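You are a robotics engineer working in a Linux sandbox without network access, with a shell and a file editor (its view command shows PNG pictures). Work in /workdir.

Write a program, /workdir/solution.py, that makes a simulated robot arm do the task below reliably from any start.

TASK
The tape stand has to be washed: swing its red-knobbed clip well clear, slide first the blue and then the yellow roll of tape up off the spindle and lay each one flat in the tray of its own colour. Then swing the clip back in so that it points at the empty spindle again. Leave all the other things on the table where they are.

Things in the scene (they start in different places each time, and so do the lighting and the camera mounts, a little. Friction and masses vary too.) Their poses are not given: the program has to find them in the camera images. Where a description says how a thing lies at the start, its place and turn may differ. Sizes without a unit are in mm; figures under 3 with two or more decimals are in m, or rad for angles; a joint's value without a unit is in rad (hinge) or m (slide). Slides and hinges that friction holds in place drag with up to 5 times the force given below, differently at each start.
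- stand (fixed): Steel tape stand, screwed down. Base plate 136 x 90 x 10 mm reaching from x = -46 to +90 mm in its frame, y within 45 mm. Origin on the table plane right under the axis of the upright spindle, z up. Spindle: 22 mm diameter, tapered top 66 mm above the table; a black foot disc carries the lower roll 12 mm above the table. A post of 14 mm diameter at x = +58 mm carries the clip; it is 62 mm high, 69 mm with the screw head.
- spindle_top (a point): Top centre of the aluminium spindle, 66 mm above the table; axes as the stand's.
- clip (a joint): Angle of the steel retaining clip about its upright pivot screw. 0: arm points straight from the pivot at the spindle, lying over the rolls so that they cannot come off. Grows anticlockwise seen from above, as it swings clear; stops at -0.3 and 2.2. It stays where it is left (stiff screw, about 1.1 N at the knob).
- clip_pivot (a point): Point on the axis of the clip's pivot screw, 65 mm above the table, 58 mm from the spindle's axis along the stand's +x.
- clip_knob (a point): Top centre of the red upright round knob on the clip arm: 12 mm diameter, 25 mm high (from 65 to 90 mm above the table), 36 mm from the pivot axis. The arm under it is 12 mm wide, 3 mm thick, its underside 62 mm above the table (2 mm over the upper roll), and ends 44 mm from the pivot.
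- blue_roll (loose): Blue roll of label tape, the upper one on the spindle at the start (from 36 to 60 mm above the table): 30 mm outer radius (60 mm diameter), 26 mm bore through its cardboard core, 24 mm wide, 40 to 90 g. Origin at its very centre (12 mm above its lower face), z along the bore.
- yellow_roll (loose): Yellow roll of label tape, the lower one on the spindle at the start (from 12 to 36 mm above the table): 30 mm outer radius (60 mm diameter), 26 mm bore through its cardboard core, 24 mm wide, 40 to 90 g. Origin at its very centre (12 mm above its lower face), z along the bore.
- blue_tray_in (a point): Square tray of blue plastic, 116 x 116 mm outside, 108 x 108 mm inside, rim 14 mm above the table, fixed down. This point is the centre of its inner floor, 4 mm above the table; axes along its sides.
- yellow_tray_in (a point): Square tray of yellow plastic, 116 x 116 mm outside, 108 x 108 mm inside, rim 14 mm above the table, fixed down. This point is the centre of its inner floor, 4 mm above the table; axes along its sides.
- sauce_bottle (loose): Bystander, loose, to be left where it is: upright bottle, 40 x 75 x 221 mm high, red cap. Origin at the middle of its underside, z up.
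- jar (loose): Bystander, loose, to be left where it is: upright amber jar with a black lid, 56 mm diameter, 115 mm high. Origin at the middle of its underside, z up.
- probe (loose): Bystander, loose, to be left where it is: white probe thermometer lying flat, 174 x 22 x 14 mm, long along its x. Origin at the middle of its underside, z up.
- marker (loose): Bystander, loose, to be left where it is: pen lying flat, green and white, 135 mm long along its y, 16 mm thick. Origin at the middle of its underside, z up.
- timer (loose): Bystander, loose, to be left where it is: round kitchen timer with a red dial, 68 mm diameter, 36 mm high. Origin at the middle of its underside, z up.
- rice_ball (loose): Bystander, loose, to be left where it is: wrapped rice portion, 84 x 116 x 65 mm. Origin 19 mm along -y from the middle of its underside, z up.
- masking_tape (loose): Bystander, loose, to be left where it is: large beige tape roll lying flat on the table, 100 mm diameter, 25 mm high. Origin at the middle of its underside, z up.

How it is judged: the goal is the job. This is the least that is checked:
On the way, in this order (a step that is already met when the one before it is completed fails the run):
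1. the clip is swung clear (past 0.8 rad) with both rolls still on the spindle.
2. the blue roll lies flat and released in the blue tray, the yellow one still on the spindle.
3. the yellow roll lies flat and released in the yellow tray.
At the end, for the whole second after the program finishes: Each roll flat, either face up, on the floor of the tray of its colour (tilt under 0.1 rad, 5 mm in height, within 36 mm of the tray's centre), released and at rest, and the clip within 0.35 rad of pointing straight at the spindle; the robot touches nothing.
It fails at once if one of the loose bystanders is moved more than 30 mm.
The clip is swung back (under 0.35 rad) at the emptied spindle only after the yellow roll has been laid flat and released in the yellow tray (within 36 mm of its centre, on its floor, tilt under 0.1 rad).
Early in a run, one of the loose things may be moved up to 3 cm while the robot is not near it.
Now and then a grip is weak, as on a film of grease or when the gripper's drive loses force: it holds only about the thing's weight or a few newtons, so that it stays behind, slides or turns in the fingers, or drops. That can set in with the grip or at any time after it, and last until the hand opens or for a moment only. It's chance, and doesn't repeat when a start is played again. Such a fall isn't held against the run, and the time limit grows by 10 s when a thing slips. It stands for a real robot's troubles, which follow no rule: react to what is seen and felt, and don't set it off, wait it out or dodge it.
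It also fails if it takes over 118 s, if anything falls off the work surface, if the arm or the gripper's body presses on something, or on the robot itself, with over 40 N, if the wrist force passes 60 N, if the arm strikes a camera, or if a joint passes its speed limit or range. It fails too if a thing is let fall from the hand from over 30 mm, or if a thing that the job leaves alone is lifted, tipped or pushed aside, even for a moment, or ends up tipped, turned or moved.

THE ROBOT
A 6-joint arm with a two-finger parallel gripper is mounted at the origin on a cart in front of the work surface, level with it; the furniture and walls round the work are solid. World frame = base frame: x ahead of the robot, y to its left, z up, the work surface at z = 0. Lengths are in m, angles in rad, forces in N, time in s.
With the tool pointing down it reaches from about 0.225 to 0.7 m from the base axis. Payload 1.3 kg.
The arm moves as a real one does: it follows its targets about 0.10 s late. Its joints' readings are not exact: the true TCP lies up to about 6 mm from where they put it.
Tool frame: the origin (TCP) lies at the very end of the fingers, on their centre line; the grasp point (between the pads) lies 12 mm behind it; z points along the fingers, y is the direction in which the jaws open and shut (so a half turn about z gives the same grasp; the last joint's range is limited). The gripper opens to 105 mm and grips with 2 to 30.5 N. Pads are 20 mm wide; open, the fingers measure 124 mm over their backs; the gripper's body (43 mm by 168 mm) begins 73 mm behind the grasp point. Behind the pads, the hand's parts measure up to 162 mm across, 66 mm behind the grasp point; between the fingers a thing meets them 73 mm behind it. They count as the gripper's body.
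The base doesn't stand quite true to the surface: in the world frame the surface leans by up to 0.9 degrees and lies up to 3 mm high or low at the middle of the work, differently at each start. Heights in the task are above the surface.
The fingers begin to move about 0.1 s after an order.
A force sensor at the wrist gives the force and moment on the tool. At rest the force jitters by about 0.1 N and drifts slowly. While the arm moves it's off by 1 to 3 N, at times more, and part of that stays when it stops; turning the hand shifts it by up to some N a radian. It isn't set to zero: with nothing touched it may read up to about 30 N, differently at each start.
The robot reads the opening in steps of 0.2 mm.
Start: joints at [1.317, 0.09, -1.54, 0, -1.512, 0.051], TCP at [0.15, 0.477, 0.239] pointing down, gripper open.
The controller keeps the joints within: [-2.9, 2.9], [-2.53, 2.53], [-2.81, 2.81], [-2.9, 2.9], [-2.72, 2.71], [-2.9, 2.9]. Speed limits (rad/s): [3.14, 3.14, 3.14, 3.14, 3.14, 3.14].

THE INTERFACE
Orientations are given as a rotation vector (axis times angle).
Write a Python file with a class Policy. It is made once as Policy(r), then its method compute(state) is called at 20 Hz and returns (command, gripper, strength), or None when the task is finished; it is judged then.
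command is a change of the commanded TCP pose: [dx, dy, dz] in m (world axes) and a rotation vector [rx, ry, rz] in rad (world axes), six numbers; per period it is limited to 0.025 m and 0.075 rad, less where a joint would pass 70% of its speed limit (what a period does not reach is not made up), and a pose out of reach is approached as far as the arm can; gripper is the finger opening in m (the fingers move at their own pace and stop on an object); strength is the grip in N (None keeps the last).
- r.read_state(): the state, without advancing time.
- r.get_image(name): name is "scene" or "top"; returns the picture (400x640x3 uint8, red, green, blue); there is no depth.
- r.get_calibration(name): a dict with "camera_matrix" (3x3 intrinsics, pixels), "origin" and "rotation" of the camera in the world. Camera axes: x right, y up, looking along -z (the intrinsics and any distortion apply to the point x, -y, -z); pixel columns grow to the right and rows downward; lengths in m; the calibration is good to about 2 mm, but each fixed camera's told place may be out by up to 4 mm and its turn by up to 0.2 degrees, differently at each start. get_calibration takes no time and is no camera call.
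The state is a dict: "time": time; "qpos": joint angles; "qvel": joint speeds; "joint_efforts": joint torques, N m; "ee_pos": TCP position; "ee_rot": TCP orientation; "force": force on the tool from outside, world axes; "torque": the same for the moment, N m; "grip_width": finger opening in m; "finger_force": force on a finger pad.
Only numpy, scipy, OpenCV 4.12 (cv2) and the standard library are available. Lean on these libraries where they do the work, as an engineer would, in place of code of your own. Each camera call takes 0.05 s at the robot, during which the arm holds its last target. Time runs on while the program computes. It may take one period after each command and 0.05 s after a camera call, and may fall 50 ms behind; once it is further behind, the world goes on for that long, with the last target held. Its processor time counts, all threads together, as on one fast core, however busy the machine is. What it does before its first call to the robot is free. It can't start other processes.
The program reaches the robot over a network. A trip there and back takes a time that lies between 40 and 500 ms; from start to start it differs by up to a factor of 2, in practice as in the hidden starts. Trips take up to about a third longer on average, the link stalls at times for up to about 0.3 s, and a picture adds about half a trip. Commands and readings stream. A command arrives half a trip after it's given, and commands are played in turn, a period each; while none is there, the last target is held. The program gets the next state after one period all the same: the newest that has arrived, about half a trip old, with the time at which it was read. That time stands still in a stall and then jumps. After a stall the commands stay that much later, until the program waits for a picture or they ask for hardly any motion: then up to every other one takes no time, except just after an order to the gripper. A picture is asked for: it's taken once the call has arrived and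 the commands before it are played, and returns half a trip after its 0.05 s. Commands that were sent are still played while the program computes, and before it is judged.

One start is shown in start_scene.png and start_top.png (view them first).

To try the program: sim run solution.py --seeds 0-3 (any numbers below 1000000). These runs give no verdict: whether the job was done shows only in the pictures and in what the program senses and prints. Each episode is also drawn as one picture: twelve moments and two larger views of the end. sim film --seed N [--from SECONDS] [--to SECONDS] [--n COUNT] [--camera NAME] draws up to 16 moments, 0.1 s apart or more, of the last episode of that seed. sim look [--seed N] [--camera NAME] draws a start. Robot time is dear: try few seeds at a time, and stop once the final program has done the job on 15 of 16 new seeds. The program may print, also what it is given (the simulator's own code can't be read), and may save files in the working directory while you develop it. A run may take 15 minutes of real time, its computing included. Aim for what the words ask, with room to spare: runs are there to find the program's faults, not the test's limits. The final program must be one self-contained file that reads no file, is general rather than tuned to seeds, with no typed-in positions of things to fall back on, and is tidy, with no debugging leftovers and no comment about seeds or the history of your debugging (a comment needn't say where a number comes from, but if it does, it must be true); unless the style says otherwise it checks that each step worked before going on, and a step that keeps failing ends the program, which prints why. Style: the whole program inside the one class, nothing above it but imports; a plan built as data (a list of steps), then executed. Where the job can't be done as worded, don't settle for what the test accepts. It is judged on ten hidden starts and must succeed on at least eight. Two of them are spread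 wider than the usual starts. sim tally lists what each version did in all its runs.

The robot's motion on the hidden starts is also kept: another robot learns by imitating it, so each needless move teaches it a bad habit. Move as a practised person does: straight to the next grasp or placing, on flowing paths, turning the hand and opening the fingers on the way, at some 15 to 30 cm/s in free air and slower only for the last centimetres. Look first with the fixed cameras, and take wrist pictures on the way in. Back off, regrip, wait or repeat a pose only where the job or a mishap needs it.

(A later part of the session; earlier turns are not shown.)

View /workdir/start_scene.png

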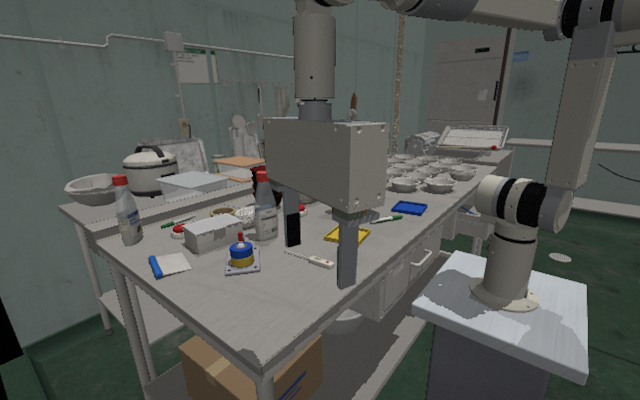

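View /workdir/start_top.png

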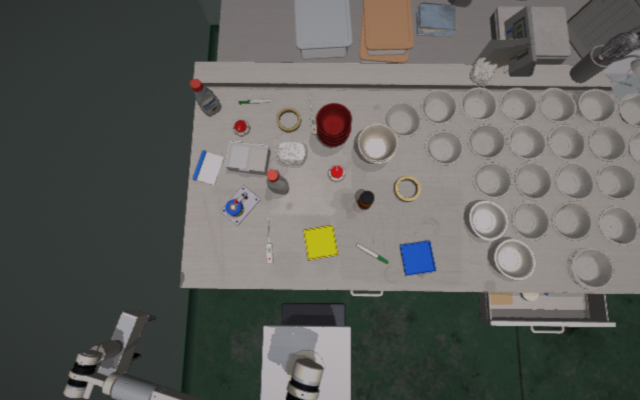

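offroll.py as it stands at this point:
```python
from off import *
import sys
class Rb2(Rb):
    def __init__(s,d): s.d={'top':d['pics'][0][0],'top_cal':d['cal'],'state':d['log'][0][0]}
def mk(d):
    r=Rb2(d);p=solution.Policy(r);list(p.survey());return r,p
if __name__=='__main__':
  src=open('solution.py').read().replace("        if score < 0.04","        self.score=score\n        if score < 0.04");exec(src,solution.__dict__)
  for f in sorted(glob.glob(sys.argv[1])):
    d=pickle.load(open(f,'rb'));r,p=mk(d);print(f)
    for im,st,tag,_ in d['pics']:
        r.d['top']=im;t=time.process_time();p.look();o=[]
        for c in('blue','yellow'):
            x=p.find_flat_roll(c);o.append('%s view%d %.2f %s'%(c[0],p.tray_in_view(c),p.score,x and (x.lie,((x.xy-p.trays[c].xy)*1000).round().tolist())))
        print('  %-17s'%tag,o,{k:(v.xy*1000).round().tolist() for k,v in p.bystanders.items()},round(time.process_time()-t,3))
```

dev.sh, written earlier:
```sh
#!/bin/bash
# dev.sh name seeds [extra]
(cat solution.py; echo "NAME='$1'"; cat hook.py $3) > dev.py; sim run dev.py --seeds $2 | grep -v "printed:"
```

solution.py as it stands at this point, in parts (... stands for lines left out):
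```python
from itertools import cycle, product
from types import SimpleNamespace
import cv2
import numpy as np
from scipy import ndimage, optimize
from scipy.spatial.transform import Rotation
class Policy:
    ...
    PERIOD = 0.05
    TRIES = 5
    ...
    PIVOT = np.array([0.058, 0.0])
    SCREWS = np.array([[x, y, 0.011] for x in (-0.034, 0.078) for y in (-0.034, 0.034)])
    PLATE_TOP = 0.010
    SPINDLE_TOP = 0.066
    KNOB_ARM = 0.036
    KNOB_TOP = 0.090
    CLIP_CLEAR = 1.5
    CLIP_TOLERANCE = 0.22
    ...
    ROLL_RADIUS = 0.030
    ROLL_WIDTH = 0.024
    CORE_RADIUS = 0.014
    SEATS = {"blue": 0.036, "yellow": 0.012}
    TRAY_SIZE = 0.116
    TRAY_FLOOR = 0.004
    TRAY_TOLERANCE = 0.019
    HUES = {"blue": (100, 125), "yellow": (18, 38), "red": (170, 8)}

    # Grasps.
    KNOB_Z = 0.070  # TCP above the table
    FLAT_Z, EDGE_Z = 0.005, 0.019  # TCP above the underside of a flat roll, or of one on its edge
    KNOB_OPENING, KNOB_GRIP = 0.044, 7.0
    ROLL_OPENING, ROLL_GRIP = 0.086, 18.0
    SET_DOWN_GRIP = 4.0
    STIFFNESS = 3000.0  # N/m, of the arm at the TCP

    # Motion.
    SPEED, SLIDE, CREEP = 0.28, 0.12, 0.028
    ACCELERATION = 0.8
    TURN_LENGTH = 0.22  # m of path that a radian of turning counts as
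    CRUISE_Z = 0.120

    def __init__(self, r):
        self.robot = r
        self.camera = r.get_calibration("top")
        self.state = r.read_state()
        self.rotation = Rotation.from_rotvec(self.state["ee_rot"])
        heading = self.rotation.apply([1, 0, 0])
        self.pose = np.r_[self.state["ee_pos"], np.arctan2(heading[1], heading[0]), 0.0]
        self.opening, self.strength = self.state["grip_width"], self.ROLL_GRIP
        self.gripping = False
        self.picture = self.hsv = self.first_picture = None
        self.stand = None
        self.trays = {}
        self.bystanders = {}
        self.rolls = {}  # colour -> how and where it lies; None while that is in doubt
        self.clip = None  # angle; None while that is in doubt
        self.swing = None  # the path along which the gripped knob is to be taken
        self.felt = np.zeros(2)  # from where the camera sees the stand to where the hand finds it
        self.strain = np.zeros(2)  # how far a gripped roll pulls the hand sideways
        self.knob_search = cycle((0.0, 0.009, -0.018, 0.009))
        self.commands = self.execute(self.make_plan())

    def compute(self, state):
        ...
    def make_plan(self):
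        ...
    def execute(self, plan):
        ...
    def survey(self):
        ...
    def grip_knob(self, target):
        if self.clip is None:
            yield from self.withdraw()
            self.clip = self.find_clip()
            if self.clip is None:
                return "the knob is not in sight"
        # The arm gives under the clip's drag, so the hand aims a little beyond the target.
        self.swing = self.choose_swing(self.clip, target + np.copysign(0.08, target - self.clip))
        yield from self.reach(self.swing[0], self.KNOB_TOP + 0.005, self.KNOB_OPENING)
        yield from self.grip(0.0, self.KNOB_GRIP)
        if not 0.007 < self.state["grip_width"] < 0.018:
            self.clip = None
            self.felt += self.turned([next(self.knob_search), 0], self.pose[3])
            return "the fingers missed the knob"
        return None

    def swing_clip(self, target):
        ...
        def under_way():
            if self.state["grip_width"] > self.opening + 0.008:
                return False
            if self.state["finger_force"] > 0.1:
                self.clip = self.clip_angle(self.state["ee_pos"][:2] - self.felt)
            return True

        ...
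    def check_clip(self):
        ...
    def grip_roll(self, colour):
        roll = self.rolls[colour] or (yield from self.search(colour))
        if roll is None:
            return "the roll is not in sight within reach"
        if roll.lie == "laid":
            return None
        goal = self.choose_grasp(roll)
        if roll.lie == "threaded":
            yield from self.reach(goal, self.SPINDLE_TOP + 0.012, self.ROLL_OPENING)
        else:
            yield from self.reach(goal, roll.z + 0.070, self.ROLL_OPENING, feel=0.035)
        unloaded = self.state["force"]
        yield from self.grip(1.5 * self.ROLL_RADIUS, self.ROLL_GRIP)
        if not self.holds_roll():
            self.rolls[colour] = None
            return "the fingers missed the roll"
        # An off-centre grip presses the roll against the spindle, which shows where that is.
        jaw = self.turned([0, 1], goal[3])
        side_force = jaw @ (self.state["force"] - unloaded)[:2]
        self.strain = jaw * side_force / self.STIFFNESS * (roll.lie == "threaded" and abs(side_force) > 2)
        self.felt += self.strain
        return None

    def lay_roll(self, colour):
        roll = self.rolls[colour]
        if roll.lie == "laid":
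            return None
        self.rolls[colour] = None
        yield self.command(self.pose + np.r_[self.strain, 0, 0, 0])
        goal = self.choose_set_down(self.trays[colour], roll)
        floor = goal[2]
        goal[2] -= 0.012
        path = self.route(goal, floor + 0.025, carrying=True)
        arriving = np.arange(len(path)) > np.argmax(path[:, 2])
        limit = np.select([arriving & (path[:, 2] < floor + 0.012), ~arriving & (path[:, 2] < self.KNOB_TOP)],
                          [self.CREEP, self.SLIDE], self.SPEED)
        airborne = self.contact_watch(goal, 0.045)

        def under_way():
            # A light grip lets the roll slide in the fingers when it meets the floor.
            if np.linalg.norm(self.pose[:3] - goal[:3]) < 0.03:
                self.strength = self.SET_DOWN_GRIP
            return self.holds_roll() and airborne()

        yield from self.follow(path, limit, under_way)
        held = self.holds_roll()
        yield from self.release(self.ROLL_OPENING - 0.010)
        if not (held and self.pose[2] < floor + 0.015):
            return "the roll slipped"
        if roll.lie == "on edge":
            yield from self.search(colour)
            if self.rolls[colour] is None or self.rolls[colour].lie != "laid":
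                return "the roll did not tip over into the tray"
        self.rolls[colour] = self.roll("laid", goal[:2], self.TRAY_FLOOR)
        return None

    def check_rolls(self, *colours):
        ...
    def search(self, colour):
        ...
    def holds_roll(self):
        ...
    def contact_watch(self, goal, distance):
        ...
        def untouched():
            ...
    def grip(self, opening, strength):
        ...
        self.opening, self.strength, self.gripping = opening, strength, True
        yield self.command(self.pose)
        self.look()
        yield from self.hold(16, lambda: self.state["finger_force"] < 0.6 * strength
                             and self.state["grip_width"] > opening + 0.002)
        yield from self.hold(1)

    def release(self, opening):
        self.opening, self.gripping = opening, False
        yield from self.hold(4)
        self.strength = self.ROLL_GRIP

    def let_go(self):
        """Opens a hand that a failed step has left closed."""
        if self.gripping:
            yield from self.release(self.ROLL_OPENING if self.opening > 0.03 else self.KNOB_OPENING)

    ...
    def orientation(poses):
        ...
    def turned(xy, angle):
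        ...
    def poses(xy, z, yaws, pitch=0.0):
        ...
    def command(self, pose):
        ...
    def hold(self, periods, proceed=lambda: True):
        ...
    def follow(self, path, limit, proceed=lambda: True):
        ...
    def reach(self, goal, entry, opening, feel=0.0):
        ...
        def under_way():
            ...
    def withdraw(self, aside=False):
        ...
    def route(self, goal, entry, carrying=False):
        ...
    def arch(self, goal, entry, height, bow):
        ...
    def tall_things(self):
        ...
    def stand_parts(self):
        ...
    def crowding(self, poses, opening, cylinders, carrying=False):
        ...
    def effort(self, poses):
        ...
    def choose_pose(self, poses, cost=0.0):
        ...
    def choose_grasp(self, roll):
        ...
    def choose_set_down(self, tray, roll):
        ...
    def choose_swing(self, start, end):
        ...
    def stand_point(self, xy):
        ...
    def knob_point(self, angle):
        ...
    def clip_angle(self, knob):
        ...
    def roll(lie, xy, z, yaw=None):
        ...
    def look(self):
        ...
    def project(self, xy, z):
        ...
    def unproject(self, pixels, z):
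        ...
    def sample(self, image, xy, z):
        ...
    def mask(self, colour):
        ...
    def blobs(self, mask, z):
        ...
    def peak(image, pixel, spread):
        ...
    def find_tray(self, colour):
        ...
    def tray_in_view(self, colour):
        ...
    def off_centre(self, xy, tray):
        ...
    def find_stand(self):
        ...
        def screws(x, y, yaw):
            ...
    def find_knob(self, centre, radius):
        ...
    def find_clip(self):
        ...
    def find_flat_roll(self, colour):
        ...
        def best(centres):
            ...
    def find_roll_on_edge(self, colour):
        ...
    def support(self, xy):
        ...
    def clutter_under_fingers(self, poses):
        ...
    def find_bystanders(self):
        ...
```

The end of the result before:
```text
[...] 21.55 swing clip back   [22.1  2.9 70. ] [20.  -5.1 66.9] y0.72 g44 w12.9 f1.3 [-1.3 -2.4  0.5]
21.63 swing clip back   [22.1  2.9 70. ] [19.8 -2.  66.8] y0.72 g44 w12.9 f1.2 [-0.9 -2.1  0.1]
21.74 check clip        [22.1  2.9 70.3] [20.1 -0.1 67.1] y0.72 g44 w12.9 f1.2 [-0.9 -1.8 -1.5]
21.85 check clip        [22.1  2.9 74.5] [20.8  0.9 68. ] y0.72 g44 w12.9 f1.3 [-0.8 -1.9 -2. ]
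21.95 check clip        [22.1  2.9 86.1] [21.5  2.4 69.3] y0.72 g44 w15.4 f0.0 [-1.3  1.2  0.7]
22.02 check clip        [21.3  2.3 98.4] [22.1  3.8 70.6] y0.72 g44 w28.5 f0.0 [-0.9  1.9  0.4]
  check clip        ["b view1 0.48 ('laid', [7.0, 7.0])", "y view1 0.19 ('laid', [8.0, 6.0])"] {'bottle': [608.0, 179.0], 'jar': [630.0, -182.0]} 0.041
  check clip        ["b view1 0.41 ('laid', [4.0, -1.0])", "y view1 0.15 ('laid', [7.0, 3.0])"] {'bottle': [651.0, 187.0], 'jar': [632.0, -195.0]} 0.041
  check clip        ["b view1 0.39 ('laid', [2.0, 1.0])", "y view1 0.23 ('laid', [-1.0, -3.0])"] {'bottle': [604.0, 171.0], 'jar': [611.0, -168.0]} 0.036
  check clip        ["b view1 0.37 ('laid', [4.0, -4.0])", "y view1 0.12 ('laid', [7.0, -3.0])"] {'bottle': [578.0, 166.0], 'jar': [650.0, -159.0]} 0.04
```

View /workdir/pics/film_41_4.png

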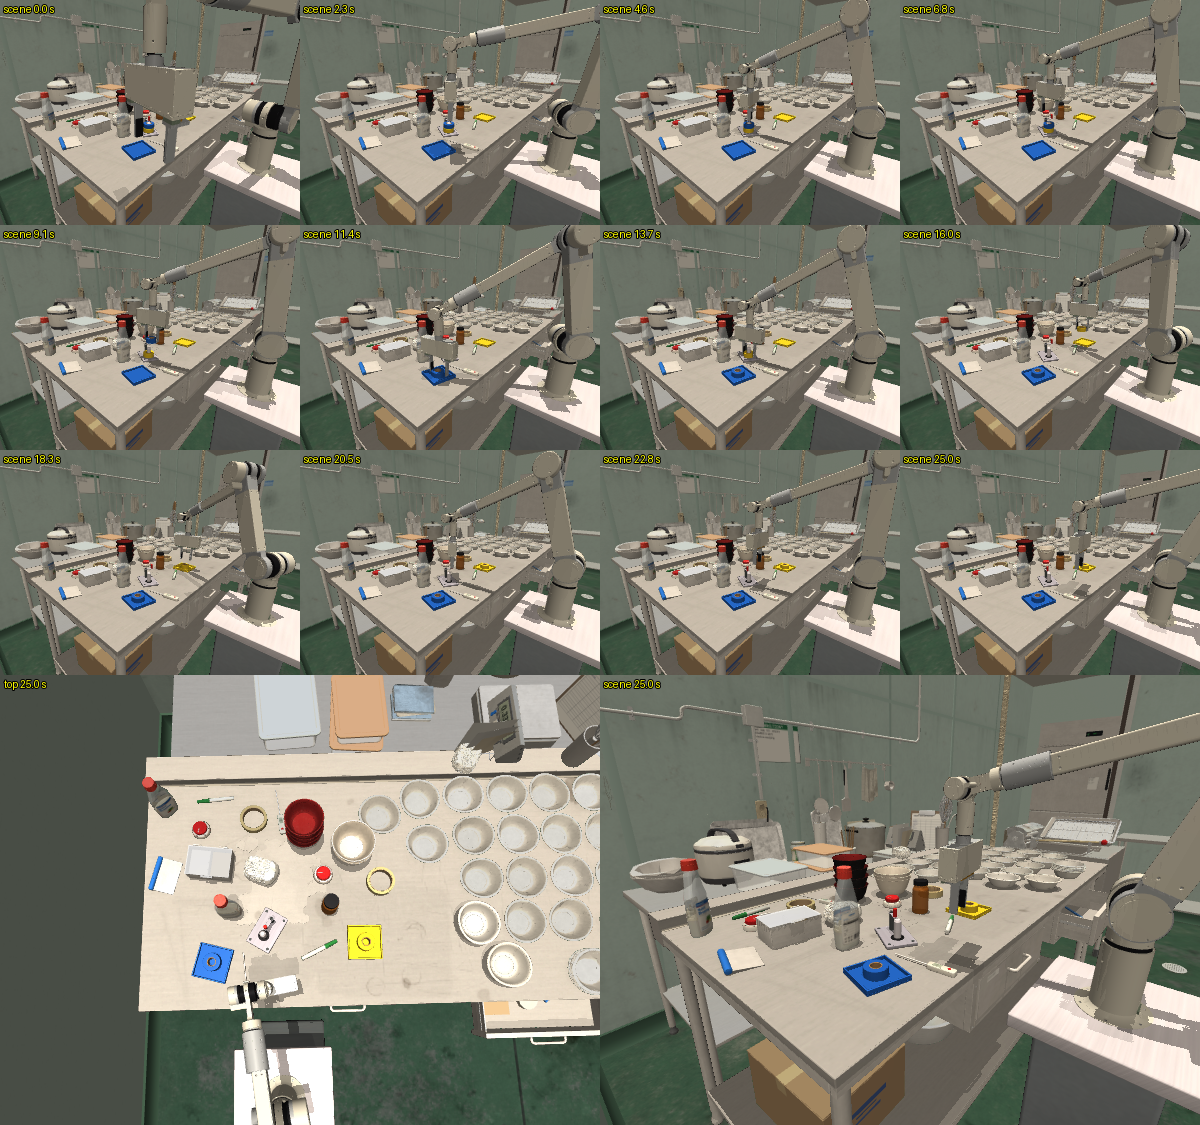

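```bash
cd /workdir; python3 - <<'E'
s=open('solution.py').read()
def rep(a,b):
    global s
    assert s.count(a)==1,a
    s=s.replace(a,b)
rep("KNOB_Z = 0.070","KNOB_Z = 0.072")
rep("0.28, 0.12, 0.028","0.28, 0.12, 0.025")
rep("""        self.felt = np.zeros(2)""","""        self.drag = 0.0  # finger force while the clip was last pushed
        self.felt = np.zeros(2)""")
rep("""        self.swing = self.choose_swing(self.clip, target + np.copysign(0.08, target - self.clip))
""","""        lead = min(0.03 + 0.035 * self.drag, 0.16)
        self.swing = self.choose_swing(self.clip, target + np.copysign(lead, target - self.clip))
""")
rep("""                self.clip = self.clip_angle(self.state["ee_pos"][:2] - self.felt)
""","""                self.clip = self.clip_angle(self.state["ee_pos"][:2] - self.felt)
                self.drag = self.state["finger_force"]
""")
rep("goal[2] -= 0.012","goal[2] -= 0.008")
rep("""        held = self.holds_roll()
        yield from self.release(self.ROLL_OPENING - 0.010)
        if not (held and self.pose[2] < floor + 0.015):
            return "the roll slipped"
""","""        if not self.holds_roll():
            return "the roll slipped"
        yield from self.release(self.ROLL_OPENING - 0.010, ease=0.008)
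""")
rep('''    def release(self, opening):
        self.opening, self.gripping = opening, False
        yield from self.hold(4)
        self.strength = self.ROLL_GRIP
''','''    def release(self, opening, ease=0.0):
        """Opens the fingers, easing the hand up by as much as it may be pressing down."""
        self.opening, self.gripping = opening, False
        for _ in range(2):
            yield self.command(self.pose + [0, 0, ease / 2, 0, 0])
        self.strength = self.ROLL_GRIP
''')
open('solution.py','w').write(s)
E
cat > t_drop.py <<'E'
class Policy(Policy):
    # drops blue half way, and yellow at 30%
    n=0;done=()
    def tamper(s,c):
        for col,fr in(('blue',.5),('yellow',.8)):
            if s.tag=='lay '+col and col not in s.done:
                if np.linalg.norm(s.pose[:2]-s.stand.xy)>fr*np.linalg.norm(s.trays[col].xy-s.stand.xy):
                    s.n+=1
                    if s.n>3: s.done+=(col,);s.n=0
                    return c[0],.075,c[2]
        return c
E
cat > t_edge.py <<'E'
class Policy(Policy):
    # stands blue on edge in its tray, and yellow on edge on the table
    k=0;j=0
    def choose_grasp(s,roll):
        g=super().choose_grasp(roll)
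        if roll.lie=='threaded' and s.k==s.j and s.k<2:
            s.j+=1;g=g.copy();g[4]=.45*np.sign(np.cos(g[3]-s.stand.yaw))*-1;g[:2]-=s.turned([.006*np.sin(g[4]),0],g[3]);g[2]+=.002;s.pitch=g[4];s.yaw0=g[3]
        return g
    def choose_set_down(s,tray,roll):
        if s.k<s.j:
            s.k+=1
            xy=tray.xy if s.k==1 else np.array([.37,-.04])
            p=-np.sign(s.pitch)*1.0
            yaws=s.pose[3]+np.linspace(-np.pi,np.pi,73)
            return s.choose_pose(s.poses(xy,.03,yaws,p))
        return super().choose_set_down(tray,roll)
    def arch(s,goal,entry,height,bow):
        return super().arch(goal,entry,height+.02,bow)
E
./dev.sh c 6,7 t_drop.py;  ./dev.sh d 5 t_edge.py
```

```text
seed 6: ran (43.99 s)
  peaks (forces smoothed over 0.04 s; joint_speed as a share of its limit): {'wrist_N': 21.24, 'joint_speed': 0.4}
    10.6 s, lay blue: the roll slipped
    26.7 s, lay yellow: the roll slipped
    Done.
    id 51652 felt [-3.4  3.9] clip 0.019642797083181663
seed 7: ran (79.56 s)
  peaks (forces smoothed over 0.04 s; joint_speed as a share of its limit): {'wrist_N': 35.68, 'joint_speed': 0.44}
    11.8 s, lay blue: the roll slipped
    26.9 s, lay yellow: the roll slipped
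    38.0 s, check both rolls: the yellow roll is not lying flat in its tray
    48.7 s, check both rolls: the yellow roll is not lying flat in its tray
    59.0 s, check both rolls: the yellow roll is not lying flat in its tray
    65.6 s, lay yellow: the roll slipped
    Done.
    id 48345 felt [0. 0.] clip -0.018494429417573472
seed 6 drawn, picture: /workdir/pics/film_43_6.png
seed 7 drawn, picture: /workdir/pics/film_43_7.png
2 run
seed 5: ran (57.27 s)
  peaks (forces smoothed over 0.04 s; joint_speed as a share of its limit): {'wrist_N': 9.02, 'joint_speed': 0.42}
    10.4 s, lay blue: the roll slipped
    22.1 s, check blue: the blue roll is not lying flat in its tray
    39.0 s, lay yellow: the roll slipped
    Done.
    id 50074 felt [0. 0.] clip -0.05086954301962441
seed 5 drawn, picture: /workdir/pics/film_44_5.png
1 run
```

```bash
cd /workdir; cat > pics.py <<'E'
from offroll import *
ims=[]
for f in sys.argv[1:]:
    d=pickle.load(open(f,'rb'));r,p=mk(d)
    for im,st,tag,pose in d['pics'][3:]:
        r.d['top']=im;p.look();v=cv2.resize(im,None,fx=2,fy=2,interpolation=cv2.INTER_CUBIC)
        txt=''
        for c in('blue','yellow'):
            x=p.find_flat_roll(c) or p.find_roll_on_edge(c)
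            if x:
                txt+=' '+c[0]+':'+x.lie;q=(p.project(x.xy,x.z+.024)*2+.5).round().astype(int);cv2.circle(v,q.tolist(),2,(255,0,0),-1)
                if x.yaw is not None: cv2.line(v,q.tolist(),(p.project(x.xy+p.turned([.05,0],x.yaw),x.z+.024)*2).astype(int).tolist(),(255,0,0))
        v=v[300:600,330:960].copy();cv2.putText(v,'%.1f %s%s'%(st['time'],tag,txt),(5,15),0,.5,(0,0,0),1);ims.append(v)
save('v.png',grid(ims,3))
E
python3 pics.py logs/c_48345.pkl; cp v.png w.png; python3 pics.py logs/d_50074.pkl logs/c_51652.pkl
```

View /workdir/w.png

View /workdir/v.png

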